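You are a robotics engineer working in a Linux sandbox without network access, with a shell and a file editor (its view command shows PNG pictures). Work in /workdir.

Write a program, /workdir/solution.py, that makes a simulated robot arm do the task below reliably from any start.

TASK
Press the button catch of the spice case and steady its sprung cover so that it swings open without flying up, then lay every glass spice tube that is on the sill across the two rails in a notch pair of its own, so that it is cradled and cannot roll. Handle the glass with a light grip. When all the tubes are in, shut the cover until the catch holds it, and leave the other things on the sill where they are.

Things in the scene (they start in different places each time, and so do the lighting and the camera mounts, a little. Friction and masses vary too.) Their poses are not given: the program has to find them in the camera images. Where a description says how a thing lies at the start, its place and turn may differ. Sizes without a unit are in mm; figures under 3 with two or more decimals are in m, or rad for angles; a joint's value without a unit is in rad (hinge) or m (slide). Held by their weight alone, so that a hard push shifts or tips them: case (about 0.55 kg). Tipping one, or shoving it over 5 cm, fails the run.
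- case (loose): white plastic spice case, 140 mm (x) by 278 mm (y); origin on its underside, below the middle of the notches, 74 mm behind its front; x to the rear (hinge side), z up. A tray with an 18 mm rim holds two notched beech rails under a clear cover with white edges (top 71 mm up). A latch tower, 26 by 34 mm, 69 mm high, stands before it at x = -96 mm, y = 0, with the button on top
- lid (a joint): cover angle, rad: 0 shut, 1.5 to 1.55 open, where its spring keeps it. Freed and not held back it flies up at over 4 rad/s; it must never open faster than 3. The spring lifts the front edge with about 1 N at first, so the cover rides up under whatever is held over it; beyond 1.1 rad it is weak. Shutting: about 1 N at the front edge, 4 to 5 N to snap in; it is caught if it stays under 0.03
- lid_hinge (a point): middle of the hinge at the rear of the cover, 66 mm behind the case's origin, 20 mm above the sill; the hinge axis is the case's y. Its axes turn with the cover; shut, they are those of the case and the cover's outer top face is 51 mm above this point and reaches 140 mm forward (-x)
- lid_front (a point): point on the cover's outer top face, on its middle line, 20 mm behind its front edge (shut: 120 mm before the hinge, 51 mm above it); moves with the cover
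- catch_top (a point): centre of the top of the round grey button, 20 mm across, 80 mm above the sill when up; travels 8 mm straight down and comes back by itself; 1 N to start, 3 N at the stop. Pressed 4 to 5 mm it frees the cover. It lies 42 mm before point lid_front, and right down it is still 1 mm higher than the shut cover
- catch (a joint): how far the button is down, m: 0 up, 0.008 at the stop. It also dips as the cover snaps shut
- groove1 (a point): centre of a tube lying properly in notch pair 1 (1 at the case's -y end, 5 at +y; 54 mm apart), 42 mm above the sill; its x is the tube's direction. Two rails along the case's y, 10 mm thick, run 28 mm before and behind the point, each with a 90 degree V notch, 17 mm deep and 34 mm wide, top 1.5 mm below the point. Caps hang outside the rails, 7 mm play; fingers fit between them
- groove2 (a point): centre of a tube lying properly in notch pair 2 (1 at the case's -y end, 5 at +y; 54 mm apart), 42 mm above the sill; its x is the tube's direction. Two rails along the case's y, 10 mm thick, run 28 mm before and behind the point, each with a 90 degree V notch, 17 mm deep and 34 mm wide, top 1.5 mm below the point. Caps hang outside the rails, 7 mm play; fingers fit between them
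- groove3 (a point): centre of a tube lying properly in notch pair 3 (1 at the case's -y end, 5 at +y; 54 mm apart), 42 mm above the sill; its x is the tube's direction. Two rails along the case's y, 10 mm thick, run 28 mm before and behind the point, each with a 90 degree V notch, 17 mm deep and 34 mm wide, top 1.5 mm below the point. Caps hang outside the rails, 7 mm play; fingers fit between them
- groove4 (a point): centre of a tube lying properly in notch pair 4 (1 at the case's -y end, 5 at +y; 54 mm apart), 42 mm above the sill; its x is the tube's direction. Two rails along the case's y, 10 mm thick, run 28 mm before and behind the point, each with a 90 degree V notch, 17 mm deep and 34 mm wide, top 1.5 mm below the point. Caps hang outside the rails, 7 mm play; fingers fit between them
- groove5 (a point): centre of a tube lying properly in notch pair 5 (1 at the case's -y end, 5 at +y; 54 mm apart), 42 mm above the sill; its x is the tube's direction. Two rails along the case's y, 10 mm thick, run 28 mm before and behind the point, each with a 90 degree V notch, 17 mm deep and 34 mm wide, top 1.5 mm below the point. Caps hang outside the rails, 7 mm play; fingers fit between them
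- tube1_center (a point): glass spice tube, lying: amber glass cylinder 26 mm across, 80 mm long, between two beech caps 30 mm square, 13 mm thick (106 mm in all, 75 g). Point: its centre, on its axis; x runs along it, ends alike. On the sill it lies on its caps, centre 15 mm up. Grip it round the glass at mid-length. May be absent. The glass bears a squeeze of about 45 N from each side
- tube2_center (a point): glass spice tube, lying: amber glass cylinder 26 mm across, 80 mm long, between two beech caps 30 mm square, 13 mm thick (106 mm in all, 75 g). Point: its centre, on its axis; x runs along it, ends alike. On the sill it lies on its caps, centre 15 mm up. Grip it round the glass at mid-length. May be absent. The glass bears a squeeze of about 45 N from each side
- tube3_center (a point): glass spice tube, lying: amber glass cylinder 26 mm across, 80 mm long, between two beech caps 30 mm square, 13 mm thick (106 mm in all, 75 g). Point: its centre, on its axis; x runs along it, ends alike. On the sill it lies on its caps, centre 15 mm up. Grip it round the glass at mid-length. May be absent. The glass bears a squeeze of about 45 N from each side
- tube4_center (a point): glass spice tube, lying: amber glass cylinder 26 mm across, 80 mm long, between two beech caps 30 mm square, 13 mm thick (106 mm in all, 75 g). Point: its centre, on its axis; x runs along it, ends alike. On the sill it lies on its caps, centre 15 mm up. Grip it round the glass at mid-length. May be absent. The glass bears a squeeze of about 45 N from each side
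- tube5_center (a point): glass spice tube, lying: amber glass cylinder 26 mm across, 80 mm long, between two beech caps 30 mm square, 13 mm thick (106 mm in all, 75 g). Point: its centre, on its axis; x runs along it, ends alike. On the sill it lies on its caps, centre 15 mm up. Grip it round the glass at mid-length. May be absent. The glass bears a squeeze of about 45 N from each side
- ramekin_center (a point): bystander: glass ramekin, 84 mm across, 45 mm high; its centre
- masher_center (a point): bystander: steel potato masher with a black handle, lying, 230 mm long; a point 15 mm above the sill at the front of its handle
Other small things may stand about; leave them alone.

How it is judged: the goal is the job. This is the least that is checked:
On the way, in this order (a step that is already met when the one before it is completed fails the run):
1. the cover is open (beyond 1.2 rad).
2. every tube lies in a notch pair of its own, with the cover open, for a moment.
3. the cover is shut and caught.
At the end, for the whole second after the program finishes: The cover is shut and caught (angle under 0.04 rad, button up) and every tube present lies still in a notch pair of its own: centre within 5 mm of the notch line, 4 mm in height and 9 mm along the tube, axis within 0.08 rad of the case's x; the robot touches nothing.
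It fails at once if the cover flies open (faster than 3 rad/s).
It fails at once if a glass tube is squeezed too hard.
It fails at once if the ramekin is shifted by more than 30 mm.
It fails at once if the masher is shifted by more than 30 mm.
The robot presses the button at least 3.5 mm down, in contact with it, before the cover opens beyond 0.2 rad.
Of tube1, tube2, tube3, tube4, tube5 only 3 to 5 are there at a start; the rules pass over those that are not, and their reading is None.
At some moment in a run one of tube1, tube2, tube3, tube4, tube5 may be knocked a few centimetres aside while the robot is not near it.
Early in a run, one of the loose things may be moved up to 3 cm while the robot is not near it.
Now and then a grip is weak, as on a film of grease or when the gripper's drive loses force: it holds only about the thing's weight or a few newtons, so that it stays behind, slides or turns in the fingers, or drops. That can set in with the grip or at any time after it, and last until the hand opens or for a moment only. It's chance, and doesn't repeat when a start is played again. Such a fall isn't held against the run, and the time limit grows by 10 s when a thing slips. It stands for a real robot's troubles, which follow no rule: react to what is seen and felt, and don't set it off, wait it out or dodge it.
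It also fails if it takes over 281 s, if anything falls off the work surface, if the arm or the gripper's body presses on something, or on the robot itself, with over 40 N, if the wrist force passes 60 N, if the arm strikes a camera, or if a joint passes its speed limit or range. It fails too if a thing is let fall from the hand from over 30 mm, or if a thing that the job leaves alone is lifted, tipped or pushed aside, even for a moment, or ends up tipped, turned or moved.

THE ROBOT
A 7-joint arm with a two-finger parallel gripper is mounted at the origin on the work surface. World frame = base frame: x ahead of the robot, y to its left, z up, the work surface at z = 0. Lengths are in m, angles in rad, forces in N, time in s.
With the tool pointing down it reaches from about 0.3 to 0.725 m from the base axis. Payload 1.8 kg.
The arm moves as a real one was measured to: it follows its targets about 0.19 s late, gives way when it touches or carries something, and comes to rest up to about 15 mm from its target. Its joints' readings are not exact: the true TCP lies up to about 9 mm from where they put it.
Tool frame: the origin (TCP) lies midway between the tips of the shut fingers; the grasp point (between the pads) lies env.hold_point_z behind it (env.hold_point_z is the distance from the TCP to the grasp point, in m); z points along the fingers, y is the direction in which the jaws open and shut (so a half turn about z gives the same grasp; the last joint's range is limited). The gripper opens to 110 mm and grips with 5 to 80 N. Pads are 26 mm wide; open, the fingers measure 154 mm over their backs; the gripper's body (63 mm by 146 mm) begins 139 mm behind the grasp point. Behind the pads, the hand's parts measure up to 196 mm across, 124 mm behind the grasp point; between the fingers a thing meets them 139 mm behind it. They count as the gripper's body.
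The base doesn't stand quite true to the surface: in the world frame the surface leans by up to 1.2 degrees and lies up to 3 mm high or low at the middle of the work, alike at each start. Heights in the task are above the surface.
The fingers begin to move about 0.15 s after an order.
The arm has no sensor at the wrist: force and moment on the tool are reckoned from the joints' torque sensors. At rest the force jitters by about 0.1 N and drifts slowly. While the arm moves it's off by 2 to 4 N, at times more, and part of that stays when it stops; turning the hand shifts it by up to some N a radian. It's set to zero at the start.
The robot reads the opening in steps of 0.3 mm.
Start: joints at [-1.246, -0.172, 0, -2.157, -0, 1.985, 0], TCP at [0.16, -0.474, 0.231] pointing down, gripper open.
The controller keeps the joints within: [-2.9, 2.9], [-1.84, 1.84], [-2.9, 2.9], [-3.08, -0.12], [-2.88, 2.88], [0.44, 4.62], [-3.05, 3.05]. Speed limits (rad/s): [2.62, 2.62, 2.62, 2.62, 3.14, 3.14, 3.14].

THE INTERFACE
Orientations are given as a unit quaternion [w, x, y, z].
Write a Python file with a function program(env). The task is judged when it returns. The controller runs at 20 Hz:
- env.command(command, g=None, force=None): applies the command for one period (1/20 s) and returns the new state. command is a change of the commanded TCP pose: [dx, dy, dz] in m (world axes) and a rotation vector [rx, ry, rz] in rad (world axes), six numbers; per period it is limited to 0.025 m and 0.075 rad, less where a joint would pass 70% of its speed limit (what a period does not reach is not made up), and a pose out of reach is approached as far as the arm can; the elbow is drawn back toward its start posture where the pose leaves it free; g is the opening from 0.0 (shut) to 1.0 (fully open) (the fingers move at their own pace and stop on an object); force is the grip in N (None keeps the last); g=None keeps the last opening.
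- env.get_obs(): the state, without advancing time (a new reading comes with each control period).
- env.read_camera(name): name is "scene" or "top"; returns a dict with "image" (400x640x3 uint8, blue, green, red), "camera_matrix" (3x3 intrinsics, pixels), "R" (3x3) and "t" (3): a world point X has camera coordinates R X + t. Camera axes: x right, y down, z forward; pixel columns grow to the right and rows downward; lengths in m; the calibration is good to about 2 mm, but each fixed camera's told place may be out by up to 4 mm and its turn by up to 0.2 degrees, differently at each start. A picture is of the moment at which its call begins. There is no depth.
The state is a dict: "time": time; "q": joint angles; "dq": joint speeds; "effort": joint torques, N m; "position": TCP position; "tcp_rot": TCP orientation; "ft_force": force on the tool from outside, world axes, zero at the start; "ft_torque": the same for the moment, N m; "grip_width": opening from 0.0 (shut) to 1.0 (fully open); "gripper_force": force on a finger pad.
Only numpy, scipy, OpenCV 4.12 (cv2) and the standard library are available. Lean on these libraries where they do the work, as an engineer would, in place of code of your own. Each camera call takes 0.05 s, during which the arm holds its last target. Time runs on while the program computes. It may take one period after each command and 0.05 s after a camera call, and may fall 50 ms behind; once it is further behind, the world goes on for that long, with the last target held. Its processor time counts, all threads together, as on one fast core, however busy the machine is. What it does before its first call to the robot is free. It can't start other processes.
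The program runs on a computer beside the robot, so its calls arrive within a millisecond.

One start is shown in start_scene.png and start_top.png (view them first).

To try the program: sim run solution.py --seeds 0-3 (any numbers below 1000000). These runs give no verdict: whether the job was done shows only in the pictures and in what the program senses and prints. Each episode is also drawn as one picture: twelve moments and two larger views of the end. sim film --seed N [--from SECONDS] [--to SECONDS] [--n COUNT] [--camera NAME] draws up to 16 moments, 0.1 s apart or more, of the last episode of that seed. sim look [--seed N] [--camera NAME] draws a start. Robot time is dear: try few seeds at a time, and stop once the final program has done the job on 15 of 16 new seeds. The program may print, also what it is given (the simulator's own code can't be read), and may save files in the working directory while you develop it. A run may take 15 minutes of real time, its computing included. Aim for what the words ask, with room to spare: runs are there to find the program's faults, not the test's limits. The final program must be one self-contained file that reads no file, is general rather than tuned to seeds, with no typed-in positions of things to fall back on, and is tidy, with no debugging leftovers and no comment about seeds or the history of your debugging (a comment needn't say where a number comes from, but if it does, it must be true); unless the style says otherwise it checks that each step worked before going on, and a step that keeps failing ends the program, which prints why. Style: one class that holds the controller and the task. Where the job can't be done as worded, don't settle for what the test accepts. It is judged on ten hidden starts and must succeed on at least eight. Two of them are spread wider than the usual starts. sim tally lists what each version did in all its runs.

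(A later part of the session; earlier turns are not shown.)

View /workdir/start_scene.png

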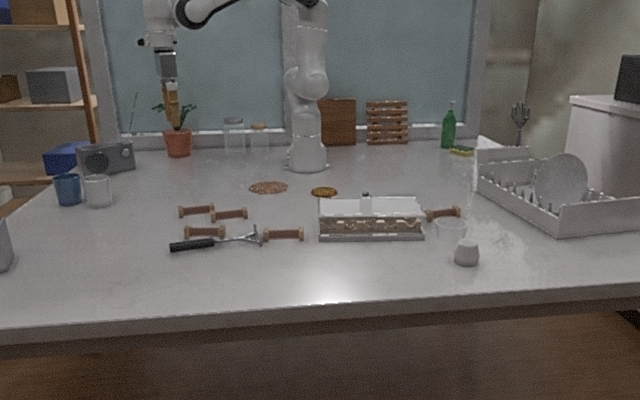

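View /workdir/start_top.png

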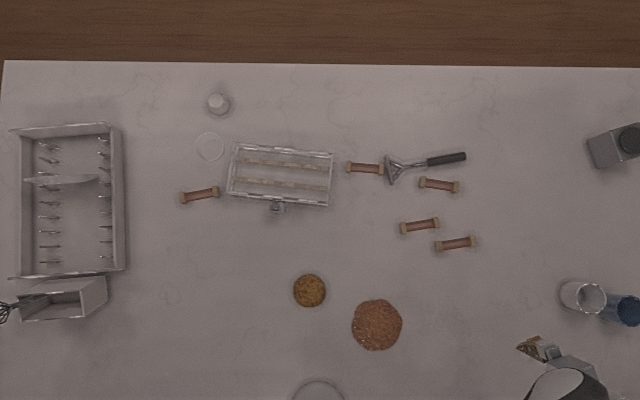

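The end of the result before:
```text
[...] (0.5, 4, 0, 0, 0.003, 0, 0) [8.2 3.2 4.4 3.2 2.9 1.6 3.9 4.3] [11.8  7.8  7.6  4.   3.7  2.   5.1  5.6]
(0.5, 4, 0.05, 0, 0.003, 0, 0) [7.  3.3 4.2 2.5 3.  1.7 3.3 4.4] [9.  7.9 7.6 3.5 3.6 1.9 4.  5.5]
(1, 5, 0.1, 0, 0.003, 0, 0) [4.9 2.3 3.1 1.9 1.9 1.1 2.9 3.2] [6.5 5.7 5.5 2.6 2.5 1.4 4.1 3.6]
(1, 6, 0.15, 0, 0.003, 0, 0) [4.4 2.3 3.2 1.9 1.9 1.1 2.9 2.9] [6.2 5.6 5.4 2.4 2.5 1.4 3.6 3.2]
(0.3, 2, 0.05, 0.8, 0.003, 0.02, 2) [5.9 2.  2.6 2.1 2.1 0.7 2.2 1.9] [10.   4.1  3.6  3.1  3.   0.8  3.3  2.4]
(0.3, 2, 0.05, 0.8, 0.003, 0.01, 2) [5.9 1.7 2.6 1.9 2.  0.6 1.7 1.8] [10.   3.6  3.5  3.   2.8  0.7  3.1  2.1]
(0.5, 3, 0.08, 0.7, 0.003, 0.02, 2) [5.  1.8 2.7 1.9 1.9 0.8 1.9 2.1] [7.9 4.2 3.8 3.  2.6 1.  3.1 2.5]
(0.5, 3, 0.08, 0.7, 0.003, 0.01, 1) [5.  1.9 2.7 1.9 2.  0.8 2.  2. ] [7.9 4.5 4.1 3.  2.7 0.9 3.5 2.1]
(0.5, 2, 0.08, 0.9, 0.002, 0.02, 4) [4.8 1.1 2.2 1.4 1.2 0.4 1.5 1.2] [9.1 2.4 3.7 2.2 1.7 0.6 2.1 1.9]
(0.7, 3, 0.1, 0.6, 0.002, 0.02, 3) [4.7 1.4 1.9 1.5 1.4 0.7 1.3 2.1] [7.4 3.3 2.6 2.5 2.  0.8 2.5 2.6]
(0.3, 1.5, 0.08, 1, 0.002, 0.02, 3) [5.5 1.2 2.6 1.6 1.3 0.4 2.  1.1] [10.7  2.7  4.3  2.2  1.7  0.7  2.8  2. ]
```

```bash
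cd /workdir; cat > dev/cov.py <<'E'
import pickle,glob,numpy as np
from kin import *
np.set_printoptions(precision=2,suppress=True,linewidth=200)
S=pickle.load(open(sorted(glob.glob('data/ex2_*'))[0],'rb'))[1][0];Q0=np.array([0,.1,0,-2.1,0,2.2,0])
def proj(k,X,d):
    R=k['R'];C=-R.T@k['t'];Y=Ro.from_rotvec(d[3:]).apply(X-C-d[:3])@R.T@k['camera_matrix'].T;return Y[:2]/Y[2]
def Q(p,yaw,lean=(0,0,0)):
    R=(Ro.from_rotvec(lean)*Ro.from_rotvec([0,0,yaw])*Ro.from_rotvec([np.pi,0,0])).as_matrix();q=Q0.copy();q[0]=np.arctan2(p[1],p[0]);return ik(np.array(p),R,q,30)
def jac(f):return np.array([(np.atleast_1d(f(e*1e-5))-f(e*0))/1e-5 for e in np.eye(22)]).T
def pix(c,q):
    def f(x):
        p,R,_=fk(q+x[:7]);return proj(S[c],p-.03*R[:,2],x[7:13] if c=='top' else x[13:19])
    return jac(f)/(.35 if c=='top' else np.array([[.3],[.6]]))
def tch(q):
    def f(x):p=fk(q+x[:7])[0];return p[2]-x[19]-x[20]*(p[0]-.5)-x[21]*p[1]
    return jac(f)/.0005
def err(q):
    p0=fk(q)[0]
    def f(x):
        p=fk(q+x[:7])[0];a=(proj(S['top'],p,x[7:13])-proj(S['top'],p0,x[7:13]*0))/426*1.2
        return np.r_[a[::-1],p[2]-x[19]-x[20]*(p[0]-.5)-x[21]*p[1]]
    return jac(f)
sig=np.r_[[.008]*7,[.0025]*3+[.002]*3,[.0025]*3+[.002]*3,.003,.012,.012]
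L=[Q((.55,-.28,.13),-1.57,(.4,0,0)),Q((.55,.28,.13),1.57,(-.4,0,0))];L2=[L[0],Q((.55,.28,.13),-1.57,(-.4,0,0))];print(np.array(L+L2))
L3=[Q((.5,-.3,.13),-1.57,(.3,0,0)),Q((.62,-.1,.13),1.57,(.55,0,0)),Q((.5,.3,.13),-1.57,(-.3,0,0))];print(np.array(L3))
T=[Q(p,0) for p in((.42,-.3,0),(.62,-.1,0),(.42,.28,0))]
t=[tch(q) for q in T];sc=[pix('scene',q) for q in T];tp=lambda L:[pix('top',q) for q in L];sl=lambda L:[pix('scene',q) for q in L]
for n,H in(('none',[]),('touch',t),('A',t+tp(L)),('A2',t+tp(L2)),('A3',t+tp(L3)),('B',t+tp(L)+sc),('B2',t+tp(L2)+sc),('B2+',t+tp(L2)+sc+sl(L2)),('B3',t+tp(L3)+sc)):
    C=np.linalg.inv(np.diag(sig**-2.)+sum(h.T@h for h in H))
    print(n,*[np.sqrt(np.diag(e@C@e.T))*1e3 for e in [err(Q(p,y)) for p,y in(((.57,.13,.04),0),((.48,.13,.08),-1.57),((.6,-.3,0),1),((.42,-.2,0),-1),((.5,.42,0),0))]])
E
python3 dev/cov.py
```

```text
[[-0.56  0.5  -0.09 -1.53  0.37  1.76  0.8 ]
 [ 0.56  0.5   0.09 -1.53 -0.37  1.76 -0.8 ]
 [-0.56  0.5  -0.09 -1.53  0.37  1.76  0.8 ]
 [ 0.72  0.5  -0.1  -1.53 -0.28  1.78  2.29]]
[[-0.6   0.34 -0.07 -1.76  0.27  1.9   0.78]
 [-0.46  0.5   0.06 -1.59  0.49  1.82 -2.16]
 [ 0.75  0.34 -0.1  -1.76 -0.22  1.91  2.32]]
none [7.39 7.96 6.74] [7.22 7.2  6.22] [7.57 8.75 8.02] [7.22 6.82 6.16] [7.83 9.   8.57]
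touch [5.63 7.81 0.48] [5.79 6.99 0.57] [6.01 8.21 0.58] [5.72 6.38 0.47] [6.93 7.79 0.81]
A [0.98 0.84 0.47] [1.17 0.82 0.54] [1.31 1.11 0.57] [1.29 0.98 0.47] [1.65 1.31 0.8 ]
A2 [0.94 0.87 0.47] [1.12 0.77 0.54] [1.34 1.13 0.57] [1.31 0.99 0.47] [1.56 1.27 0.8 ]
A3 [0.75 0.78 0.47] [0.86 0.68 0.53] [1.26 1.   0.57] [1.13 0.81 0.47] [1.27 1.2  0.8 ]
B [0.8  0.79 0.46] [0.92 0.75 0.48] [1.1  1.   0.56] [1.04 0.86 0.46] [1.32 1.19 0.76]
B2 [0.79 0.82 0.46] [0.89 0.73 0.49] [1.13 1.02 0.56] [1.06 0.88 0.46] [1.27 1.19 0.76]
B2+ [0.78 0.8  0.46] [0.87 0.73 0.48] [1.11 0.96 0.55] [1.04 0.86 0.45] [1.24 1.15 0.74]
B3 [0.68 0.73 0.46] [0.74 0.64 0.49] [1.11 0.92 0.56] [0.97 0.75 0.46] [1.1  1.11 0.76]
```

```bash
cd /workdir; cat > solution.py <<'E'
"""Open a sprung spice case, lay the glass tubes in its notches and shut it again.

Everything is planned in the sill frame: the base frame, leaned and raised so that the sill is
z = 0. A hand pose is [x, y, z, yaw, roll, pitch]: yaw is the heading of the tool's x axis (the
axis of a held tube), roll turns about that axis and pitch about the jaw axis; all zero points the
fingers straight down. A thing's pose has the same form. Units are m, rad, N and s.
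"""
from collections import deque
from itertools import product
from types import SimpleNamespace

import cv2
import numpy as np
from scipy.ndimage import map_coordinates
from scipy.optimize import least_squares
from scipy.spatial.transform import Rotation

# Arm: links as (a, d, alpha in quarter turns), and the servo that closes the loop round it.
LINKS = [(0, .333, 0), (0, 0, -1), (0, .316, 1), (.0825, 0, 1), (-.0825, .384, -1), (0, 0, 1),
         (.088, 0, 1)]
TOOL_LENGTH = .3483
PERIOD = .05
LAG_PERIODS = 4
JOINT_STIFFNESS = np.diag([35., 25, 63, 16, 14, 17, 6])     # these three fitted to logged motion
WRIST_STIFFNESS = np.diag([313.] * 3 + [6.5] * 3)
JOINT_FRICTION = np.array([.74, .6, 1.26, .94, .37, .43, .24])
KP, KI, KD, FRICTION_SHARE = .5, 2.5, .07, .8
INTEGRAL_CLIP = np.repeat([.003, .012], 3)
# Expected size of the unknowns: joint offsets, top camera shift and turn, sill height and lean.
ERROR_SIZES = np.r_[[.008] * 7, [.0025] * 3, [.002] * 3, .003, .012, .012]

# Hand.
FULL_OPENING = .110
PAD_HALF = .013
FINGER = np.array([(0, .002), (.03, .017), (.045, .0236), (.062, .030), (.1, .040), (.158, .043)])
GRIP_FORCE = 15
TRAVEL_Z, OVER_COVER_Z = .12, .21
LOOKOUTS = [(.29, 0, .14, 0, 0, 0), (.2, -.4, .2, -.8, 0, 0)]   # arm clear of the top camera's view

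# Tube and case.
GLASS_RADIUS, GLASS_HALF, CAP_HALF, TUBE_HALF = .013, .040, .015, .053
GROOVES_Y = .054 * np.arange(-2, 3)
GROOVE_Z = .042
GROOVE_ORDER = (2, 0, 4, 1, 3)
RAIL_X, RAIL_TOP, RAIL_HALF, NOTCH_DEPTH = .028, .0405, .134, .017
CASE_FRONT, CASE_HALF, RIM_Z, FLOOR_Z = -.074, .139, .018, .004
HINGE = np.array([.066, 0, .020])
COVER_LENGTH, COVER_HEIGHT, COVER_OPEN = .140, .051, 1.52
BUTTON = np.array([-.096, 0, .080])
STEADY_RADIUS = .121        # from the hinge to where the far finger rests on the cover

# Plan view of the sill: rows along x, columns along y.
MAP_ORIGIN, MAP_CELL, MAP_SHAPE = np.array([.15, -.65]), .0025, (320, 520)


def rotation(pose):
    return Rotation.from_euler('ZXY', pose[3:]).as_matrix()


def hand_rotation(pose):
    return rotation(pose) * [1, -1, -1]


def turn_between(to, start):
    return Rotation.from_matrix(to @ start.T).as_rotvec()


def to_sill(pose, points):
    return np.asarray(points) @ rotation(pose).T + pose[:3]


def to_local(pose, points):
    return (np.asarray(points) - pose[:3]) @ rotation(pose)


def half_turn_wrap(angle):
    return (angle + np.pi / 2) % np.pi - np.pi / 2


def lattice(*axes):
    return np.array(list(product(*axes)), float)


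def kinematics(q):
    """TCP position, tool rotation and Jacobian in the base frame."""
    frame, axes, origins = np.eye(4), [], []
    for (a, d, quarter), angle in zip(LINKS, q):
        ca, sa, c, s = 1 - abs(quarter), quarter, np.cos(angle), np.sin(angle)
        frame = frame @ np.array([[c, -s, 0, a], [s * ca, c * ca, -sa, -sa * d],
                                  [s * sa, c * sa, ca, ca * d], [0, 0, 0, 1]])
        axes.append(frame[:3, 2])
        origins.append(frame[:3, 3])
    tcp = frame[:3, 3] + TOOL_LENGTH * frame[:3, 2]
    return tcp, frame[:3, :3], np.vstack([np.cross(axes, tcp - origins).T, np.transpose(axes)])


class SpiceCaseRobot:
    """The arm's servo, the two cameras and the task."""

    def __init__(self, env):
        cv2.setNumThreads(1)
        self.env = env
        self.errors = np.zeros(len(ERROR_SIZES))
        self.sightings, self.touches = [], []
        self.state = env.get_obs()
        self.sent = kinematics(self.state['q'])[:2]
        self.integral = np.zeros(6)
        self.opening = FULL_OPENING
        self.lag = np.zeros(6)
        self.hold_here()
        self.case = self.masher = self.scene = self.room = None
        self.cover = 0.
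        self.tubes, self.loose, self.filled = [], [], set()
        self.tube_count = 0

    # ------------------------------------------------------------------ frames

    @staticmethod
    def sill_frame(errors):
        """Origin and axes of the sill frame in the base frame."""
        height, lean_x, lean_y = errors[13:]
        axes = Rotation.from_rotvec([lean_y, -lean_x, 0]).as_matrix()
        return np.array([0, 0, height - .5 * lean_x]), axes

    def hand(self, q=None, errors=None):
        """True TCP position and tool rotation in the sill frame."""
        q = self.state['q'] if q is None else q
        errors = self.errors if errors is None else errors
        origin, axes = self.sill_frame(errors)
        tcp, rot, _ = kinematics(q + errors[:7])
        return (tcp - origin) @ axes, axes.T @ rot

    def hand_pose(self):
        tcp, rot = self.hand()
        return np.r_[tcp, Rotation.from_matrix(rot * [1, -1, -1]).as_euler('ZXY')]

    def projection(self, view, errors=None):
        """The 3x4 matrix from the sill frame to a view's pixels."""
        errors = self.errors if errors is None else errors
        origin, axes = self.sill_frame(errors)
        centre, rot = -view.R.T @ view.t, view.R
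        if view.name == 'top':
            centre = centre + errors[7:10]
            rot = rot @ Rotation.from_rotvec(errors[10:13]).as_matrix()
        return view.K @ rot @ np.c_[axes, origin - centre]

    @staticmethod
    def project(matrix, points):
        pixels = points @ matrix[:, :3].T + matrix[:, 3]
        return pixels[..., :2] / pixels[..., 2:]

    def raised(self, view, point, z):
        """The point at height z that a view sees in line with the given one."""
        matrix = self.projection(view)
        eye = -np.linalg.solve(matrix[:, :3], matrix[:, 3])
        return eye + (point - eye) * (eye[2] - z) / (eye[2] - point[2])

    # ------------------------------------------------------------------ servo

    @property
    def width(self):
        return self.state['grip_width'] * FULL_OPENING

    @property
    def pad_force(self):
        return self.state['gripper_force']

    def hold_here(self):
        """Make the present pose the reference, so that the arm stops pushing."""
        self.pose = self.hand_pose()
        self.recent = deque([(self.pose[:3], hand_rotation(self.pose))] * (LAG_PERIODS + 1),
                            LAG_PERIODS + 1)

    def step(self, pose):
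        """One period of following a pose: PID on the delayed reference, plus joint friction."""
        def gap(a, b):
            return np.r_[a[0] - b[0], turn_between(a[1], b[1])]

        self.pose = np.array(pose, float)
        self.recent.append((self.pose[:3], hand_rotation(self.pose)))
        past, (tcp, rot) = self.recent, self.hand()
        read_tcp, read_rot, jacobian = kinematics(self.state['q'])
        self.lag = gap(past[0], (tcp, rot))
        self.integral += KI * PERIOD * np.clip(self.lag, -INTEGRAL_CLIP, INTEGRAL_CLIP)
        damping = gap(past[1], past[0]) / PERIOD - jacobian @ self.state['dq']
        joint_speeds = np.linalg.pinv(jacobian) @ (gap(past[3], past[2]) / PERIOD + 4 * self.lag)
        at_wrist = jacobian.copy()
        at_wrist[:3] -= np.cross(jacobian[3:].T, .29 * read_rot[:, 2]).T
        stiffness = JOINT_STIFFNESS + at_wrist.T @ WRIST_STIFFNESS @ at_wrist
        friction = np.linalg.solve(stiffness, JOINT_FRICTION * np.tanh(joint_speeds / .02))
        lead = (gap(past[-1], (tcp, rot)) + KP * self.lag + self.integral + KD * damping
                + FRICTION_SHARE * jacobian @ friction)
        axes = self.sill_frame(self.errors)[1]
        target = (read_tcp + axes @ lead[:3],
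                  Rotation.from_rotvec(axes @ lead[3:]).as_matrix() @ read_rot)
        change = gap(target, self.sent)
        change /= max(1, np.linalg.norm(change[:3]) / .024, np.linalg.norm(change[3:]) / .072)
        self.sent = (self.sent[0] + change[:3],
                     Rotation.from_rotvec(change[3:]).as_matrix() @ self.sent[1])
        self.state = self.env.command(change, self.opening / FULL_OPENING, GRIP_FORCE)

    def wait(self, seconds):
        for _ in range(round(seconds / PERIOD)):
            self.step(self.pose)

    @staticmethod
    def ease(seconds):
        """Shares of a path, one per period, starting and ending at rest."""
        count = int(seconds / PERIOD) + 2
        return (1 - np.cos(np.pi * np.arange(1, count + 1) / count)) / 2

    def move(self, pose, speed=.36):
        start, change = self.pose, np.array(pose) - self.pose
        length, angle = np.linalg.norm(change[:3]), np.linalg.norm(change[3:])
        for share in self.ease(max(1.57 * length / speed, 1.4 * angle, np.sqrt(9 * length))):
            self.step(start + share * change)
            if np.linalg.norm(self.lag[:3]) > .035:
                raise RuntimeError('the arm is held up on its way')

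    def settle(self, tolerance=.0015):
        self.wait(LAG_PERIODS * PERIOD)
        calm = 0
        for _ in range(80):
            self.step(self.pose)
            close = (np.linalg.norm(self.lag[:3]) < tolerance
                     and np.linalg.norm(self.lag[3:]) < 8 * tolerance)
            calm = calm + 1 if close else 0
            if calm == 3:
                return
        if np.linalg.norm(self.lag[:3]) > .004 + tolerance:
            raise RuntimeError('the arm does not reach its target')

    def lower(self, z, speed, force=np.inf, stall=.0045):
        """Go straight down to z. Returns True if a finger's force or a stall ended it sooner."""
        integral = self.integral.copy()
        count = int((self.pose[2] - z) / (speed * PERIOD)) + 1
        for height in np.r_[np.linspace(self.pose[2], z, count + 1)[1:], [z] * 8]:
            self.step(np.r_[self.pose[:2], height, self.pose[3:]])
            if self.pad_force > force or self.lag[2] < -stall:
                self.integral = integral
                self.hold_here()
                return True
        return False

    def rise(self, z, speed=.25):
        self.move(np.r_[self.pose[:2], z, self.pose[3:]], speed)

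    def travel(self, pose):
        """Move at travel height, over the top of the cover if that stands in the way."""
        pose = np.array(pose, float)
        if self.cover > .2:
            body = np.vstack([self.hand_points(max(self.width, self.opening)),
                              lattice((-TUBE_HALF, 0, TUBE_HALF), (-.02, .02), (0, .03))])
            swept = np.vstack([to_sill(p, body) for p in np.linspace(self.pose, pose, 25)])
            if self.clearance(swept, [self.cover_box(self.cover)]) < .02:
                self.rise(OVER_COVER_Z)
                self.move(np.r_[pose[:2], OVER_COVER_Z, pose[3:]])
                self.settle(.004)
        self.move(pose)

    # ------------------------------------------------------------------ shapes

    @staticmethod
    def finger_solids(width):
        """Corners of the two wedge-shaped fingers, in the frame of a hand pose."""
        outline = [(t, z) for z, t in FINGER[:5]] + [(0, z) for z in FINGER[[0, 3, 4], 0]]
        return np.array([[(x, side * (width / 2 + t), z) for t, z in outline
                          for x in (-PAD_HALF, PAD_HALF)] for side in (-1, 1)])

    @staticmethod
    def hand_points(width):
        """Points on the fingers and the underside of the gripper's body."""
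        fingers = [(x, side * (width / 2 + share * np.interp(z, *FINGER.T)), z)
                   for x, side, share, z in product((-PAD_HALF, 0, PAD_HALF), (-1, 1), (0, .5, 1),
                                                    np.arange(0, .158, .008))]
        return np.vstack([fingers, lattice(np.linspace(-.032, .032, 5),
                                           np.linspace(-.073, .073, 9), (.158, .18))])

    @staticmethod
    def tube_layers(tube):
        """The glass and the caps of a tube, each as a list of convex solids."""
        glass = np.array([(x, GLASS_RADIUS * np.cos(a), GLASS_RADIUS * np.sin(a))
                          for x in (-GLASS_HALF, GLASS_HALF) for a in np.arange(12) * np.pi / 6])
        cap = lattice((GLASS_HALF, TUBE_HALF), (-CAP_HALF, CAP_HALF), (-CAP_HALF, CAP_HALF))
        return [[to_sill(tube, glass)], [to_sill(tube, cap), to_sill(tube, -cap)]]

    @staticmethod
    def rail_solids(case):
        """Each rail as a bar and six teeth."""
        solids, root = [], RAIL_TOP - NOTCH_DEPTH
        for x in (-RAIL_X, RAIL_X):
            faces = (x - .005, x + .005)
            solids.append(lattice(faces, (-RAIL_HALF, RAIL_HALF), (FLOOR_Z, root)))
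            for y in .054 * np.arange(-2.5, 3):
                tooth = np.vstack([lattice(faces, (y - .027, y + .027), (FLOOR_Z, root)),
                                   lattice(faces, (y - .01, y + .01), [RAIL_TOP])])
                solids.append(np.clip(tooth, [-1, -RAIL_HALF, 0], [1, RAIL_HALF, 1]))
        return [to_sill(case, solid) for solid in solids]

    def hinge_pose(self, angle):
        return np.r_[to_sill(self.case, HINGE), self.case[3], 0, angle]

    def cover_box(self, angle):
        """A box is (pose, lowest corner, highest corner)."""
        return self.hinge_pose(angle), (-COVER_LENGTH, -CASE_HALF, 0), (0, CASE_HALF, COVER_HEIGHT)

    def obstacles(self, cover, but):
        """Boxes round everything that is known on the sill, but for one tube."""
        boxes = [self.cover_box(cover), (self.case, (-.109, -.017, 0), (-.083, .017, BUTTON[2]))]
        for x0, x1, top in ((CASE_FRONT, CASE_FRONT + .003, RIM_Z), (.063, HINGE[0], RIM_Z),
                            (-.033, -.023, RAIL_TOP), (.023, .033, RAIL_TOP)):
            boxes.append((self.case, (x0, -CASE_HALF, 0), (x1, CASE_HALF, top)))
        for y in (-CASE_HALF, CASE_HALF - .003):
            boxes.append((self.case, (CASE_FRONT, y, 0), (HINGE[0], y + .003, RIM_Z)))
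        half = np.array([TUBE_HALF, CAP_HALF, CAP_HALF])
        boxes += [(tube, -half, half) for tube in self.tubes if tube is not but]
        if self.masher is not None:
            boxes += [(self.masher, (-.007, -.046, 0), (.007, .046, .048)),
                      (self.masher, (0, -.028, 0), (.045, .028, .03)),
                      (self.masher, (0, -.014, 0), (.232, .014, .03))]
        return boxes

    @staticmethod
    def clearance(points, boxes):
        """Least distance from the points to the boxes; negative if one lies inside."""
        least = np.inf
        for pose, low, high in boxes:
            local = to_local(pose, points)
            beyond = np.maximum(low - local, local - high)
            distance = np.linalg.norm(np.maximum(beyond, 0), axis=1) + np.minimum(beyond.max(1), 0)
            least = min(least, distance.min())
        return least

    def resting_pose(self, tube):
        """The tube with the height and slope it would have, laid on whatever is below it."""
        along = np.arange(-TUBE_HALF, TUBE_HALF + .001, .002)
        u, v = np.meshgrid(along, np.linspace(-.012, .012, 13), indexing='ij')
        level = np.r_[tube[:4], 0, 0]
        x, y, _ = np.moveaxis(to_local(self.case, to_sill(level, np.dstack([u, v, 0 * u]))), -1, 0)
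        inside = np.minimum(np.minimum(x - CASE_FRONT, HINGE[0] - x), CASE_HALF - abs(y))
        ground = np.select([inside > .003, inside > 0], [FLOOR_Z, RIM_Z], 0)
        notch = RAIL_TOP - np.maximum(NOTCH_DEPTH - abs(y[..., None] - GROOVES_Y).min(-1), 0)
        ground = np.where((inside > 0) & (abs(abs(x) - RAIL_X) < .005), notch, ground)
        below = np.where(abs(u) > GLASS_HALF, CAP_HALF, np.sqrt(GLASS_RADIUS ** 2 - v ** 2))
        slopes = np.linspace(-.6, .6, 61)
        heights = ((ground + below).max(1) - slopes[:, None] * along).max(1)
        best = np.argmin(heights + .002 * abs(slopes))
        return np.r_[tube[:2], heights[best], tube[3], 0, -np.arctan(slopes[best])]

    # ------------------------------------------------------------------ image tools

    def photograph(self, name, frames=2):
        shots = [self.env.read_camera(name) for _ in range(frames)]
        self.state = self.env.get_obs()
        return self.make_view(name, shots)

    @staticmethod
    def make_view(name, shots):
        """A view holds 'warm' (wood, amber and the fingers; blind to shadows), 'dark' and more."""
        image = np.mean([shot['image'] for shot in shots], 0, dtype=np.float32)
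        image /= np.median(image[150:300:2, 150:500:2], (0, 1))
        grey = image @ np.float32([.114, .587, .299])
        coarse = cv2.resize(np.clip(grey * 100, 1, 255).astype(np.uint8), None, fx=.25, fy=.25,
                            interpolation=cv2.INTER_AREA)
        sill = cv2.resize(cv2.medianBlur(coarse, 13), grey.shape[::-1]) / np.float32(100)
        return SimpleNamespace(
            name=name, K=np.array(shots[0]['camera_matrix']), R=np.array(shots[0]['R']),
            t=np.array(shots[0]['t']), blue=image[..., 0], grey=grey, dark=1 - grey / sill,
            warm=image[..., 2] - image[..., 0], blur=1.3 if name == 'top' else 2.)

    def plan_view(self, view, channel, z):
        """A channel of a view, resampled on the map's grid at height z."""
        cells = np.array([[0, MAP_CELL, MAP_ORIGIN[0]], [MAP_CELL, 0, MAP_ORIGIN[1]],
                          [0, 0, z], [0, 0, 1]])
        return cv2.warpPerspective(channel, self.projection(view) @ cells, MAP_SHAPE[::-1],
                                   flags=cv2.INTER_LINEAR | cv2.WARP_INVERSE_MAP)

    @staticmethod
    def search(maps, pattern, candidates, headings):
        """Correlate a pattern (rows of x, y and a value for each map) with plan views.

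        Returns [score, x, y, heading] for every candidate cell, best first.
        """
        margin = int(np.hypot(*pattern[:, :2].T).max() / MAP_CELL) + 2
        maps = [np.pad(cv2.GaussianBlur(m, (0, 0), .7), margin) for m in maps]
        cells, stride = np.argwhere(candidates), maps[0].shape[1]
        wanted = pattern[:, 2:] - pattern[:, 2:].mean(0)
        wanted = (wanted / np.linalg.norm(wanted, axis=0)).astype(np.float32)
        scores = np.zeros((len(headings), len(cells)))
        for score, heading in zip(scores, headings):
            c, s = np.cos(heading), np.sin(heading)
            offsets = np.rint(pattern[:, :2] @ [[c, s], [-s, c]] / MAP_CELL).astype(int)
            index = ((cells + margin) @ [stride, 1])[:, None] + offsets @ [stride, 1]
            for plan, want in zip(maps, wanted.T):
                seen = plan.take(index)
                score += seen @ want / (seen.std(1) + .003) / np.sqrt(len(want)) / len(maps)
        found = np.c_[scores.max(0), MAP_ORIGIN + cells * MAP_CELL, headings[scores.argmax(0)]]
        return found[np.argsort(-found[:, 0])]

    def silhouette(self, matrix, solids, pixels):
        """How much of each pixel a set of convex solids covers."""
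        cover = np.zeros(pixels.shape[:2], np.float32)
        for solid in solids:
            hull = cv2.convexHull(self.project(matrix, solid).astype(np.float32))[:, 0]
            normals = (np.roll(hull, -1, 0) - hull)[:, ::-1] * np.float32([1, -1])
            normals /= np.linalg.norm(normals, axis=1, keepdims=True) + 1e-9
            low = np.maximum(hull.min(0) - pixels[0, 0] - 1, 0).astype(int)
            high = np.maximum(hull.max(0) - pixels[0, 0] + 3, 0).astype(int)
            window = np.s_[low[1]:high[1], low[0]:high[0]]
            outside = (pixels[window] @ normals.T - (hull * normals).sum(1)).max(-1)
            cover[window] = np.maximum(cover[window], np.clip(.5 - outside, 0, 1))
        return cover

    def window(self, view, solids, margin):
        """The slice of a view that holds the solids, and its pixels' coordinates."""
        points = self.project(self.projection(view), np.vstack(solids))
        size = np.array(view.grey.shape[::-1])
        u0, v0 = np.clip(points.min(0) - margin, 0, size - 2).astype(int)
        u1, v1 = np.clip(points.max(0) + margin + 1, 2, size).astype(int)
        return np.s_[v0:v1, u0:u1], np.dstack(np.mgrid[v0:v1, u0:u1][::-1]).astype(np.float32)

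    def fit(self, view, layers, spread, behind=(), before=(), reach=5):
        """Find x such that layers(x), each of one unknown colour, draws the view's warm channel.

        Later layers hide earlier ones; those in behind and before do not move. x starts at zero
        and is expected within its spread. Returns x and the share of the picture left unexplained.
        """
        matrix, spread = self.projection(view), np.array(spread)
        solids = sum(layers(0 * spread), [])
        window, pixels = self.window(view, solids, reach + 4)
        outside = (self.silhouette(matrix, solids, pixels) < .5).astype(np.uint8)
        near = cv2.distanceTransform(outside, cv2.DIST_L2, 3) <= reach
        seen = cv2.GaussianBlur(view.warm[window], (0, 0), .7)[near]
        behind, before = ([self.silhouette(matrix, layer, pixels) for layer in still]
                          for still in (behind, before))

        def misfit(x):
            moving = [self.silhouette(matrix, layer, pixels) for layer in layers(x * spread)]
            free, columns = 1, [np.ones(len(seen))]
            for cover in reversed(behind + moving + before):
                shown = cv2.GaussianBlur(cover * free, (0, 0), np.hypot(view.blur, .7))
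                columns.append(shown[near])
                free = free * (1 - cover)
            columns = np.transpose(columns)
            drawn = columns @ np.linalg.lstsq(columns, seen, rcond=1e-3)[0]
            return np.r_[(drawn - seen) / (seen.std() + 1e-6), .3 * x]

        def slopes(x):
            here = misfit(x)
            return np.transpose([(misfit(x + .02 * e) - here) / .02 for e in np.eye(len(x))])

        result = least_squares(misfit, 0 * spread, slopes, loss='soft_l1', f_scale=.3,
                               max_nfev=12, ftol=2e-3)
        return result.x * spread, np.mean(result.fun ** 2)

    # ------------------------------------------------------------------ finding things

    def find_tubes(self, view):
        """Rough poses of all tubes, as if they lay on the sill."""
        warm, dark = (self.plan_view(view, c, CAP_HALF + .005) for c in (view.warm, view.dark))
        pattern = np.vstack([
            lattice(np.linspace(-.033, .033, 7), (-.007, 0, .007), [.75], [1]),
            lattice((-.049, -.045, .045, .049), (-.009, 0, .009), [1], [.2]),
            lattice((-.046, -.012, -.006, 0, .006, .012, .046), (-.024, .024), [0], [0]),
            lattice((-.063, .063), (-.008, .008), [0], [0])])
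        thick = cv2.erode(warm, np.ones((3, 3))) - cv2.erode(warm, np.ones((21, 21))).clip(None, .05)
        tubes = []
        for score, x, y, heading in self.search([warm, dark], pattern, thick > .08,
                                                np.arange(-18, 18) * np.pi / 36):
            if score < .68:
                break
            local = [to_local(tube, (x, y, tube[2])) for tube in tubes]
            if all(abs(u) > .09 or abs(v) > .024 for u, v, _ in local):
                tubes.append(np.array([x, y, CAP_HALF + .005, heading, 0, 0]))
        return tubes

    def find_case(self, view):
        """Rough pose of the case from its two rails; its front is taken to face the robot."""
        warm = self.plan_view(view, view.warm, .03)
        thin = cv2.morphologyEx(warm, cv2.MORPH_TOPHAT, np.ones((11, 11)))
        along, rails = np.linspace(-.125, .125, 17), np.array([0, 2 * RAIL_X])
        pattern = np.vstack([lattice(rails, along, [1]),
                             lattice((-.016, .016, .040, .072), along[::2], [0]),
                             lattice(rails, (-.155, -.148, -.141, .141, .148, .155), [0])])
        crest = (thin > .04) & (thin >= cv2.dilate(thin, np.ones((3, 1))))
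        found = self.search([warm], pattern, crest, np.arange(-.9, .9, .025))
        if not len(found) or found[0, 0] < .65:
            raise RuntimeError('the case is not to be seen')
        _, x, y, heading = found[0]
        return np.array([x + RAIL_X * np.cos(heading), y + RAIL_X * np.sin(heading), 0,
                         heading, 0, 0])

    def find_masher(self, view):
        """Pose of the masher's head, x toward its handle, or None."""
        dark = self.plan_view(view, view.dark, .02)
        handle = np.linspace(-.045, .045, 7)
        pattern = np.vstack([
            lattice(handle, (-.005, .005), [1]), lattice(handle, (-.018, .018), [0]),
            lattice((-.07, -.09, -.11), [0], [.5]), lattice((-.07, -.09, -.11), (-.015, .015), [0]),
            lattice([-.174], np.linspace(-.036, .036, 7), [.5]),
            lattice([-.19], np.linspace(-.036, .036, 7), [0]),
            lattice((.062, .08, .1), (-.005, .005), [0])])
        candidates = cv2.erode(dark, np.ones((3, 3))) > .35
        candidates[:100] = False
        found = self.search([dark], pattern, candidates, np.arange(180) * np.pi / 90)
        if not len(found) or found[0, 0] < .65:
            return None
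        _, x, y, heading = found[0]
        return np.array([x - .174 * np.cos(heading), y - .174 * np.sin(heading), 0, heading, 0, 0])

    def find_cover_angle(self, views):
        """The angle at which the cover's white edges lie best on bright lines in the views."""
        edges = np.vstack([
            lattice([-COVER_LENGTH + .002], np.linspace(-.13, .13, 40), [COVER_HEIGHT - .002]),
            lattice(np.linspace(-.135, -.03, 15), (-.137, .137), [COVER_HEIGHT - .002])])
        angles, scores = np.arange(0, 1.58, .02), 0
        outlines = np.array([to_sill(self.hinge_pose(angle), edges) for angle in angles])
        for view in views:
            grey = cv2.GaussianBlur(view.grey, (0, 0), .6)
            lines = abs(grey - cv2.medianBlur(grey, 5)).clip(0, .08)
            lines = cv2.dilate(lines, np.ones((3, 3)))
            u, v = np.moveaxis(self.project(self.projection(view), outlines), -1, 0)
            scores = scores + map_coordinates(lines, [v, u], order=1).mean(1)
        return angles[np.argmax(scores)]

    def map_free_room(self, view):
        """For every map cell, the distance to the nearest thing, mark or sharp shadow."""
        grey = cv2.GaussianBlur(view.grey, (0, 0), .8)
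        relief = cv2.morphologyEx(grey, cv2.MORPH_GRADIENT, np.ones((3, 3))) / grey
        taken = (self.plan_view(view, relief, .015) > .075) | (self.plan_view(view, view.warm, 0) > .15)
        footprint = to_sill(self.case, [(-.11, -.14, 0), (-.11, .14, 0), (.13, .14, 0), (.13, -.14, 0)])
        taken = taken.astype(np.uint8)
        cv2.fillConvexPoly(taken, ((footprint[:, :2] - MAP_ORIGIN) / MAP_CELL)[:, ::-1].astype(int), 1)
        return cv2.distanceTransform(1 - taken, cv2.DIST_L2, 3) * MAP_CELL

    def free_spot(self, wish, room):
        """A place well within reach, near the wished one, with that much room round it."""
        xy = MAP_ORIGIN + np.moveaxis(np.indices(MAP_SHAPE), 0, -1) * MAP_CELL
        cost = np.linalg.norm(xy - wish, axis=-1) + 20 * np.maximum(room - self.room, 0)
        cost[(xy[..., 0] < .37) | (abs(xy[..., 1]) > .4) | (np.linalg.norm(xy, axis=-1) > .66)] = np.inf
        return xy.reshape(-1, 2)[cost.argmin()]

    def groove_of(self, tube):
        """Index of the notch pair in which a tube lies properly, or None."""
        x, y, _ = to_local(self.case, tube[:3])
        index = int(abs(GROOVES_Y - y).argmin())
        proper = (abs(x) < .0065 and abs(y - GROOVES_Y[index]) < .0045
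                  and abs(half_turn_wrap(tube[3] - self.case[3])) < .07)
        return index if proper and abs(tube[2] - GROOVE_Z) < .001 else None

    def fit_tube(self, view, tube, others):
        def moved(x):
            return tube + [x[0], x[1], 0, x[2], 0, 0]

        behind = [self.rail_solids(self.case)] + self.merged_layers(others)
        return moved(self.fit(view, lambda x: self.tube_layers(moved(x)), (.005, .005, .1), behind)[0])

    def merged_layers(self, tubes):
        layers = [self.tube_layers(tube) for tube in tubes]
        return [sum((layer[i] for layer in layers), []) for i in (0, 1)]

    def fit_case(self, view, tubes):
        def moved(x):
            return self.case + [x[0], x[1], 0, x[2], 0, 0]

        x, misfit = self.fit(view, lambda x: [self.rail_solids(moved(x))], (.005, .005, .04),
                             before=self.merged_layers(tubes))
        self.case = moved(x)
        return misfit

    def survey(self, top, scene):
        """Update the case, its cover, the tubes, the masher and the free room from two views."""
        def at_height(tube, z):
            return np.r_[self.raised(top, tube[:3], z), tube[3:]]

        def over_rails(tube):
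            x, y, _ = to_local(self.case, tube[:3])
            return abs(x) < .04 and abs(y) < CASE_HALF

        if not self.filled:
            self.case = self.find_case(top)
        tubes = [at_height(t, GROOVE_Z if over_rails(t) else CAP_HALF) for t in self.find_tubes(top)]
        if self.fit_case(top, tubes) > .25:
            self.case = self.find_case(top)
            self.fit_case(top, tubes)
        for i in range(len(tubes)):
            tubes[i] = self.fit_tube(top, tubes[i], tubes[:i] + tubes[i + 1:])
            if self.groove_of(tubes[i]) is None:
                for _ in range(2):
                    tubes[i] = self.resting_pose(at_height(tubes[i], self.resting_pose(tubes[i])[2]))
        self.tubes, self.scene = tubes, scene
        self.filled = {self.groove_of(tube) for tube in tubes} - {None}
        self.loose = [tube for tube in tubes if self.groove_of(tube) is None]
        self.masher = self.find_masher(top)
        self.cover = self.find_cover_angle([top, scene])
        self.room = self.map_free_room(top)

    def look(self):
        """Draw the arm back and survey the sill; from a second place if a tube is missing."""
        for lookout in LOOKOUTS:
            self.travel(lookout)
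            self.wait(.3)
            self.survey(self.photograph('top', 3), self.photograph('scene', 3))
            if len(self.tubes) >= self.tube_count:
                return
        raise RuntimeError(f'only {len(self.tubes)} of {self.tube_count} tubes are to be seen')

    def has_moved(self, solids):
        """Whether a thing has left its place in the scene view since the last survey."""
        view = self.photograph('scene')
        (rows, columns), _ = self.window(view, solids, 2)
        wider = np.s_[max(rows.start - 2, 0):rows.stop + 2, max(columns.start - 2, 0):columns.stop + 2]
        match = cv2.matchTemplate(view.warm[wider], self.scene.warm[rows, columns], cv2.TM_CCOEFF_NORMED)
        return match.max() < .8 or match[2, 2] < match.max() - .01

    # ------------------------------------------------------------------ calibration

    def sight_fingers(self):
        """Measure where the fingers' outline lies in the top view. Returns whether it was seen."""
        view = self.photograph('top')
        matrix, solids = self.projection(view), self.finger_solids(self.width)
        corners = self.project(matrix, to_sill(self.hand_pose(), solids)).astype(np.float32)
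        points, normals = [], []
        for solid, own, other in zip(solids, corners, corners[::-1]):
            hull = cv2.convexHull(own, returnPoints=False)[:, 0]
            for i, j in zip(hull, np.roll(hull, -1)):
                edge, length = own[j] - own[i], np.linalg.norm(own[j] - own[i])
                for distance in np.arange(.5, length) if max(solid[[i, j], 2]) < .07 else ():
                    point = own[i] + edge * distance / length
                    if cv2.pointPolygonTest(cv2.convexHull(other), point.tolist(), True) < -3:
                        points.append(point)
                        normals.append(edge[::-1] * [1, -1] / length)
        points, normals = np.array(points), np.array(normals)

        def rise(channel, at, span, order=1):
            a, b = (map_coordinates(channel, np.moveaxis(at + s * normals, -1, 0)[::-1], order=order)
                    for s in (span, -span))
            return a - b

        shifts = lattice(np.arange(-9, 9.1, .5), np.arange(-9, 9.1, .5))
        trials = points + shifts[:, None]
        shift = shifts[(rise(view.blue, trials, 1).clip(-.3, .4) - rise(view.warm, trials, 2)).mean(1).argmax()]
        across = np.arange(-2, 2.01, .1)
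        contrast = rise(view.blue, points + shift + across[:, None, None] * normals, .6, 3)
        offsets = across[contrast.argmax(0)]
        good = (contrast.max(0) > .15) & (abs(offsets) < 1.9)
        # The third unknown is how much blur thins the dark fingers all round.
        design = np.c_[normals, np.ones(len(normals))][good]
        result = least_squares(lambda x: design @ x - offsets[good], np.zeros(3), loss='cauchy', f_scale=.3)
        if good.mean() < .6 or np.median(abs(result.fun)) > .35:
            return False
        pixel = self.project(matrix, to_sill(self.hand_pose(), (0, 0, .03))) + shift + result.x[:2]
        self.sightings.append((view, self.state['q'], pixel))
        return True

    def solve_errors(self):
        """Estimate joint offsets, camera error and the sill's plane from sightings and touches."""
        def misfit(x):
            errors, rows = x * ERROR_SIZES, [x]
            for view, q, pixel in self.sightings:
                tcp, rot = self.hand(q, errors)
                rows.append((self.project(self.projection(view, errors), tcp - .03 * rot[:, 2]) - pixel) / .3)
            for q in self.touches:
                tcp, rot = self.hand(q, errors)
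                rows.append([(tcp[2] - PAD_HALF * abs(rot[2, 0])) / .0004])
            return np.concatenate(rows)

        self.errors = least_squares(misfit, self.errors / ERROR_SIZES).x * ERROR_SIZES

    def calibrate(self):
        """At three free places, show the fingers to the top camera and then touch the sill."""
        for wish in ((.42, -.3), (.62, -.1), (.42, .3)):
            x, y = self.free_spot(wish, .07)
            for lean in (.68, .85):
                self.opening = .044
                self.move((x, y, .14, -np.pi / 2, 0, np.sign(-y) * (lean - abs(y) / 1.1)))
                self.settle(.004)
                self.wait(.2)
                if self.sight_fingers():
                    break
            self.opening = 0
            self.move((x, y, .1, -np.pi / 2, 0, 0))
            if (not self.lower(.02, .07, .3, .02) and self.lower(-.02, .02, .3)
                    and self.pad_force > .3 and self.pose[2] < .014):
                self.touches.append(self.state['q'])
            self.rise(.14)
            self.solve_errors()
        if len(self.sightings) < 2 or len(self.touches) < 2:
            raise RuntimeError('the hand could not be calibrated against the camera and the sill')

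    # ------------------------------------------------------------------ the cover

    def steadying_pose(self, angle, width, roll, gap=0.):
        """Hand pose, jaws along the case's x, with the far finger's tip on the cover's top."""
        tip = to_sill(self.hinge_pose(angle), (-STEADY_RADIUS, 0, COVER_HEIGHT + gap))
        pose = np.r_[tip, self.case[3] - np.pi / 2, roll, 0]
        return np.r_[to_sill(pose, (0, -width / 2, 0)), pose[3:]]

    def open_cover(self):
        """Press the button with the near finger and let the cover ride up under the far one."""
        width = HINGE[0] - STEADY_RADIUS - BUTTON[0] - .001
        for attempt in range(4):
            # The far finger hangs a little low, so that the freed cover has hardly any run-up.
            self.opening = width
            press = self.steadying_pose(0, width, -.03)
            self.travel(np.r_[press[:2], TRAVEL_Z, press[3:]])
            self.settle(.003)
            if attempt == 0 and self.has_moved(self.rail_solids(self.case)):
                self.look()
                continue
            self.rise(BUTTON[2] + .009, .06)
            self.settle()
            self.lower(BUTTON[2] - .016, .01, 3, .007)
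            # Turn about the pressing fingertip, so that the cover clears the catch first.
            pivot = np.r_[to_sill(self.pose, (0, -width / 2, 0)), press[3:]]
            for share in self.ease(1):
                pivot[4] = press[4] + share * (.2 - press[4])
                self.step(np.r_[to_sill(pivot, (0, width / 2, 0)), pivot[3:]])
            self.move(self.steadying_pose(.15, width, .2), .04)
            for angle in .15 + (1.56 - .15) * self.ease(4.5):
                self.opening = np.interp(angle, (.2, .6), (width, .1))
                self.step(self.steadying_pose(angle, self.opening, .2, np.interp(angle, (1.3, 1.56), (0, .01))))
            self.wait(.3)
            self.rise(OVER_COVER_Z, .15)
            self.move(np.r_[to_sill(self.case, (-.08, 0, OVER_COVER_Z)), self.pose[3], 0, 0])
            self.look()
            if self.cover > 1.2:
                return
        raise RuntimeError('the cover does not open')

    def shut_cover(self):
        """Draw the cover down with the far finger, snap it in and feel whether it stays."""
        self.opening = .1
        start = self.steadying_pose(1.56, self.opening, .2, .014)
        self.travel(np.r_[to_sill(self.case, (-.08, 0, OVER_COVER_Z)), start[3:]])
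        self.move(np.r_[start[:2], OVER_COVER_Z, start[3:]], .25)
        self.settle(.003)
        self.move(start, .1)
        for angle in 1.56 + (.1 - 1.56) * self.ease(4.5):
            self.step(self.steadying_pose(angle, self.opening, np.interp(angle, (.2, .8), (0, .2)),
                                          np.interp(angle, (1.3, 1.56), (0, .014))))
        for force in (5, 7, 10):
            self.lower(HINGE[2] + COVER_HEIGHT - .015, .015, force, .02)
            self.rise(HINGE[2] + COVER_HEIGHT + .012, .02)
            self.wait(.5)
            if self.pad_force < .1:
                break
        else:
            raise RuntimeError('the catch does not hold the cover')
        self.rise(TRAVEL_Z, .1)
        self.cover = 0.
        self.look()
        if self.cover > .2:
            raise RuntimeError('the cover is not shut')

    # ------------------------------------------------------------------ the tubes

    def plan_grasp(self, tube, cover):
        """The plainest grasp with room on its way down, or else the one with the most room."""
        boxes, best = self.obstacles(cover, tube), None
        near = [box for box in boxes if self.clearance(tube[None, :3], [box]) < .2]
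        heading = half_turn_wrap(tube[3])
        slope = tube[5] * np.cos(heading - tube[3])
        shifts = (0, -.005, .005) + ((-.012, .012, -.02, .02) if tube[2] > .02 else ())
        options = sorted((.008 * (opening < .04) * .3 + .012 * abs(roll) + .025 * abs(pitch) + .3 * abs(shift),
                          opening, roll, pitch, shift) for opening, roll, pitch, shift in
                         product((.044, .037), (0, -.15, .15, -.3, .3), (0, -.15, .15, -.35, .35), shifts))
        bodies = {opening: self.hand_points(opening) for opening in (.044, .037)}
        for cost, opening, roll, pitch, shift in options:
            if best and .009 - cost <= best.merit:
                break
            pose = np.r_[to_sill(np.r_[tube[:3], heading, 0, slope], (shift, 0, 0)), heading, roll, pitch + slope]
            lowest = to_sill(pose, lattice((-PAD_HALF, PAD_HALF), (-opening / 2, opening / 2), [0]))[:, 2].min()
            pose[:3] = to_sill(pose, (0, 0, -min(.012, lowest - .0025)))
            points = to_sill(pose, bodies[opening])
            room = self.clearance(np.vstack([points + (0, 0, z) for z in (0, .02, .05, .09, .14)]), near)
            merit = min(room, .009) - cost
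            if best is None or merit > best.merit:
                best = SimpleNamespace(tube=tube, pose=pose, opening=opening, room=room, merit=merit)
        return best

    def holding(self):
        return abs(self.width - 2 * GLASS_RADIUS) < .005

    def release(self):
        self.opening = .04
        self.wait(.6)
        self.rise(self.pose[2] + .025, .07)
        self.rise(TRAVEL_Z)

    def pick(self, grasp, check_place):
        """Take a tube. Returns its pose in the hand's frame, or None if it did not come up."""
        self.opening = grasp.opening
        self.travel(np.r_[grasp.pose[:2], TRAVEL_Z, grasp.pose[3:]])
        self.settle(.004)
        if check_place and self.has_moved(sum(self.tube_layers(grasp.tube), [])):
            return None
        self.rise(grasp.pose[2] + .036, .15)
        self.settle()
        if self.lower(grasp.pose[2], .035, .5):
            if self.pose[2] > grasp.pose[2] + .005:
                self.rise(TRAVEL_Z, .1)
                return None
            self.rise(self.pose[2] + .002)
        self.settle()
        hand = self.hand_pose()
        self.opening = 0
        self.wait(.7)
        if not self.holding():
            self.release()
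            return None
        self.rise(self.pose[2] + .04, .06)
        self.rise(TRAVEL_Z)
        if not self.holding():
            return None
        x, _, z = to_local(hand, grasp.tube[:3])
        axis = rotation(grasp.tube)[:, 0] @ rotation(hand)
        return np.array([x, 0, z, 0, 0, -np.arctan(axis[2] / axis[0])])

    def inspect(self, held):
        """Show the held tube side-on to the scene camera and measure how it sits in the fingers."""
        spots = lattice(np.arange(.36, .52, .02), np.arange(-.3, .31, .02), (TRAVEL_Z, TRAVEL_Z + .02))
        spots = spots[to_local(self.case, spots)[:, 0] < -.08]
        u, v = self.project(self.projection(self.scene), spots).T
        clutter = map_coordinates(cv2.blur(abs(self.scene.warm - cv2.medianBlur(
            self.scene.warm, 5).mean()).clip(0, .3), (55, 27)), [v, u], order=1)
        detour = sum(np.linalg.norm(spots - end[:3], axis=1) for end in (self.pose, self.case))
        spot = spots[np.argmin(detour + 10 * clutter)]
        heading = np.copysign(max(abs(self.pose[3]), 1.2), self.pose[3])
        self.travel(np.r_[spot, heading, 0, 0])
        self.wait(.5)
        view, hand = self.photograph('scene', 3), self.hand_pose()
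        fingers = self.finger_solids(self.width)
        far, near = fingers if heading < 0 else fingers[::-1]

        def tube(x):
            return held + [x[0], 0, x[1], 0, 0, x[2]]

        def layers(x):
            shifted = hand + [0, x[3], x[4], 0, 0, 0]
            parts = [[far]] + self.tube_layers(tube(x)) + [[near]]
            return [[to_sill(shifted, solid) for solid in part] for part in parts]

        x, misfit = self.fit(view, layers, (.01, .006, .3, .006, .006), reach=7)
        return tube(x) if misfit < .3 else held

    def lay_down(self, held, target):
        """Lower the held tube to a level pose until it is borne. Returns how high it ended."""
        pose = np.r_[target[:4], 0, np.clip(-held[5], -.4, .4)]
        pose[:3] = to_sill(pose, -held[:3])
        self.move(np.r_[pose[:2], TRAVEL_Z, pose[3:]], .2)
        self.rise(pose[2] + .028, .15)
        self.settle()
        if not self.holding():
            return np.inf
        self.lower(pose[2] - .003, .025)
        self.hold_here()
        return self.pose[2] - pose[2]

    def set_aside(self, held):
        """Put the held tube down on a free part of the sill."""
        spot = self.free_spot(to_sill(self.case, (-.15, -.2, 0))[:2], .085)
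        target = np.r_[spot, CAP_HALF, 0, 0, 0]
        self.travel(np.r_[spot, TRAVEL_Z, 0, 0, 0])
        self.lay_down(held, target)
        self.release()

    def stow(self, held):
        """Lay the held tube in a free notch pair, or on the sill if it sits badly in the hand."""
        y = GROOVES_Y[next(i for i in GROOVE_ORDER if i not in self.filled)]
        for _ in range(2):
            held = self.inspect(held)
            if not self.holding():
                return
            if abs(held[0]) > .007 or abs(held[5]) > .25:
                break
            self.travel(np.r_[to_sill(self.case, (-.04, y, TRAVEL_Z)), self.case[3], 0, 0])
            if self.lay_down(held, np.r_[to_sill(self.case, (0, y, GROOVE_Z)), self.case[3:]]) < .005:
                self.release()
                return
            self.rise(TRAVEL_Z, .15)
            if not self.holding():
                return
        self.set_aside(held)

    def clear_cover_side(self):
        """Move away any tube that the open cover would strike or put out of the hand's reach."""
        def hemmed_in(tube):
            corners = np.vstack(sum(self.tube_layers(tube), []))
            above = np.vstack([corners + (0, 0, z) for z in (0, .03, .08)])
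            if self.clearance(above, [self.cover_box(COVER_OPEN)]) < .006:
                return True
            room = self.plan_grasp(tube, COVER_OPEN).room
            return room < .004 and self.plan_grasp(tube, 0).room > room + .002

        for _ in range(4):
            tube = next(filter(hemmed_in, self.loose), None)
            if tube is None:
                return
            held = self.pick(self.plan_grasp(tube, 0), False)
            if held is not None:
                self.set_aside(held)
            self.look()
        raise RuntimeError('a tube cannot be moved out of the way of the cover')

    def stow_tubes(self):
        failures = 0
        while self.loose:
            if self.cover < 1.2:
                raise RuntimeError('the cover has not stayed open')
            # Tubes lying badly in the case go first, then those with the most room round them.
            grasp = max((self.plan_grasp(tube, self.cover) for tube in self.loose),
                        key=lambda g: (g.tube[2] > CAP_HALF + .002, g.merit))
            before = len(self.filled)
            held = self.pick(grasp, failures == 0)
            if held is not None:
                self.stow(held)
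            self.look()
            failures = 0 if len(self.filled) > before else failures + 1
            if failures == 5:
                raise RuntimeError('five tries in a row have put no tube in the case')

    def run(self):
        self.survey(self.photograph('top', 3), self.photograph('scene', 3))
        self.tube_count = len(self.tubes)
        self.calibrate()
        self.look()
        self.tube_count = len(self.tubes)
        if not self.tubes:
            raise RuntimeError('no tube is to be seen')
        self.clear_cover_side()
        self.open_cover()
        self.stow_tubes()
        self.shut_cover()
        print(f'Done: {len(self.filled)} of {self.tube_count} tubes lie in notches, the cover is shut.')


def program(env):
    try:
        SpiceCaseRobot(env).run()
    except RuntimeError as reason:
        print(f'Stopped: {reason}.')
E
cat > dev/off.py <<'E'
import sys,pickle,glob,time,numpy as np,cv2
sys.path.insert(0,'/workdir')
import solution as S
from solution import *
np.set_printoptions(precision=3,suppress=True,linewidth=220)
cap=pickle.load(open(sorted(glob.glob('/workdir/data/cap_*'))[0],'rb'))
class Env:
    def get_obs(s):return cap['obs']
def robot():return SpiceCaseRobot(Env())
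def draw(r,view,img,f=2,cover=None):
    im=cv2.resize(cv2.convertScaleAbs(img,alpha=1.3),None,fx=f,fy=f,interpolation=cv2.INTER_CUBIC);P=r.projection(view)
    def hull(s,c):cv2.polylines(im,[(cv2.convexHull(((r.project(P,s)+.5)*f-.5).astype(np.float32))*16).astype(np.int32)],True,c,1,cv2.LINE_AA,4)
    for t in r.tubes:
        for s in r.tube_layers(t)[1]:hull(s,(0,255,0))
    for b in r.obstacles(r.cover,None):
        if not any(b[0] is t for t in r.tubes):hull(to_sill(b[0],lattice(*zip(b[1],b[2]))),(255,0,0))
    return im
E
cat > dev/t1.py <<'E'
from off import *
ims=[];o=SpiceCaseRobot.search;L=[]
def sp(*a):
    f=o(*a);L.append(f);return f
SpiceCaseRobot.search=staticmethod(sp)
of=SpiceCaseRobot.fit;F=[]
def ft(*a,**k):
    x=of(*a,**k);F.append(x[1]);return x
SpiceCaseRobot.fit=ft
sc=SpiceCaseRobot.make_view('scene',cap['scene'])
for s in range(2,62):
    r=robot();img=cv2.imread(f'data/look/top_{s}.png');L.clear();F.clear();t=time.process_time()
    v=r.make_view('top',[dict(cap['top'][0],image=img)]);r.survey(v,sc);t=time.process_time()-t
    f=L[1];d=np.array([np.hypot(*(f[:,1:3]-u[:2]).T) for u in r.tubes])
    t1=time.process_time();g=[r.plan_grasp(u,1.52) for u in r.tubes];t1=time.process_time()-t1
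    print(s,'%.2f %.2f'%(t,t1),'case %.2f mash %.2f'%(L[0][0,0],L[-1][0,0]),len(r.tubes),'min %.2f false %.2f'%(min(f[k<.015,0].max() for k in d),f[d.min(0)>.05,0].max()),'fit %.2f %.2f'%(F[0],max(F[1:])),r.case[[0,1,3]],[(round(a.room*1e3),a.opening,*a.pose[4:].round(2).tolist()) for a in g if a.merit<.0089])
    r.cover=0;im=draw(r,v,img,1)
    for w,rm in(((.42,-.3),.07),((.62,-.1),.07),((.42,.3),.07),(to_sill(r.case,(-.15,-.2,0))[:2],.085)):cv2.circle(im,r.project(r.projection(v),np.r_[r.free_spot(w,rm),0]).astype(int),int(rm/.0029),(0,0,255) if rm<.08 else (0,255,255))
    im=im[80:330,110:520].copy();cv2.putText(im,str(s),(5,20),0,.7,(0,0,255),2);ims.append(im)
for k in (0,1):cv2.imwrite(f'data/a{k}.png',np.vstack([np.hstack(ims[i:i+5]) for i in range(30*k,30*k+30,5)]))
E
OMP_NUM_THREADS=1 python3 dev/t1.py
```

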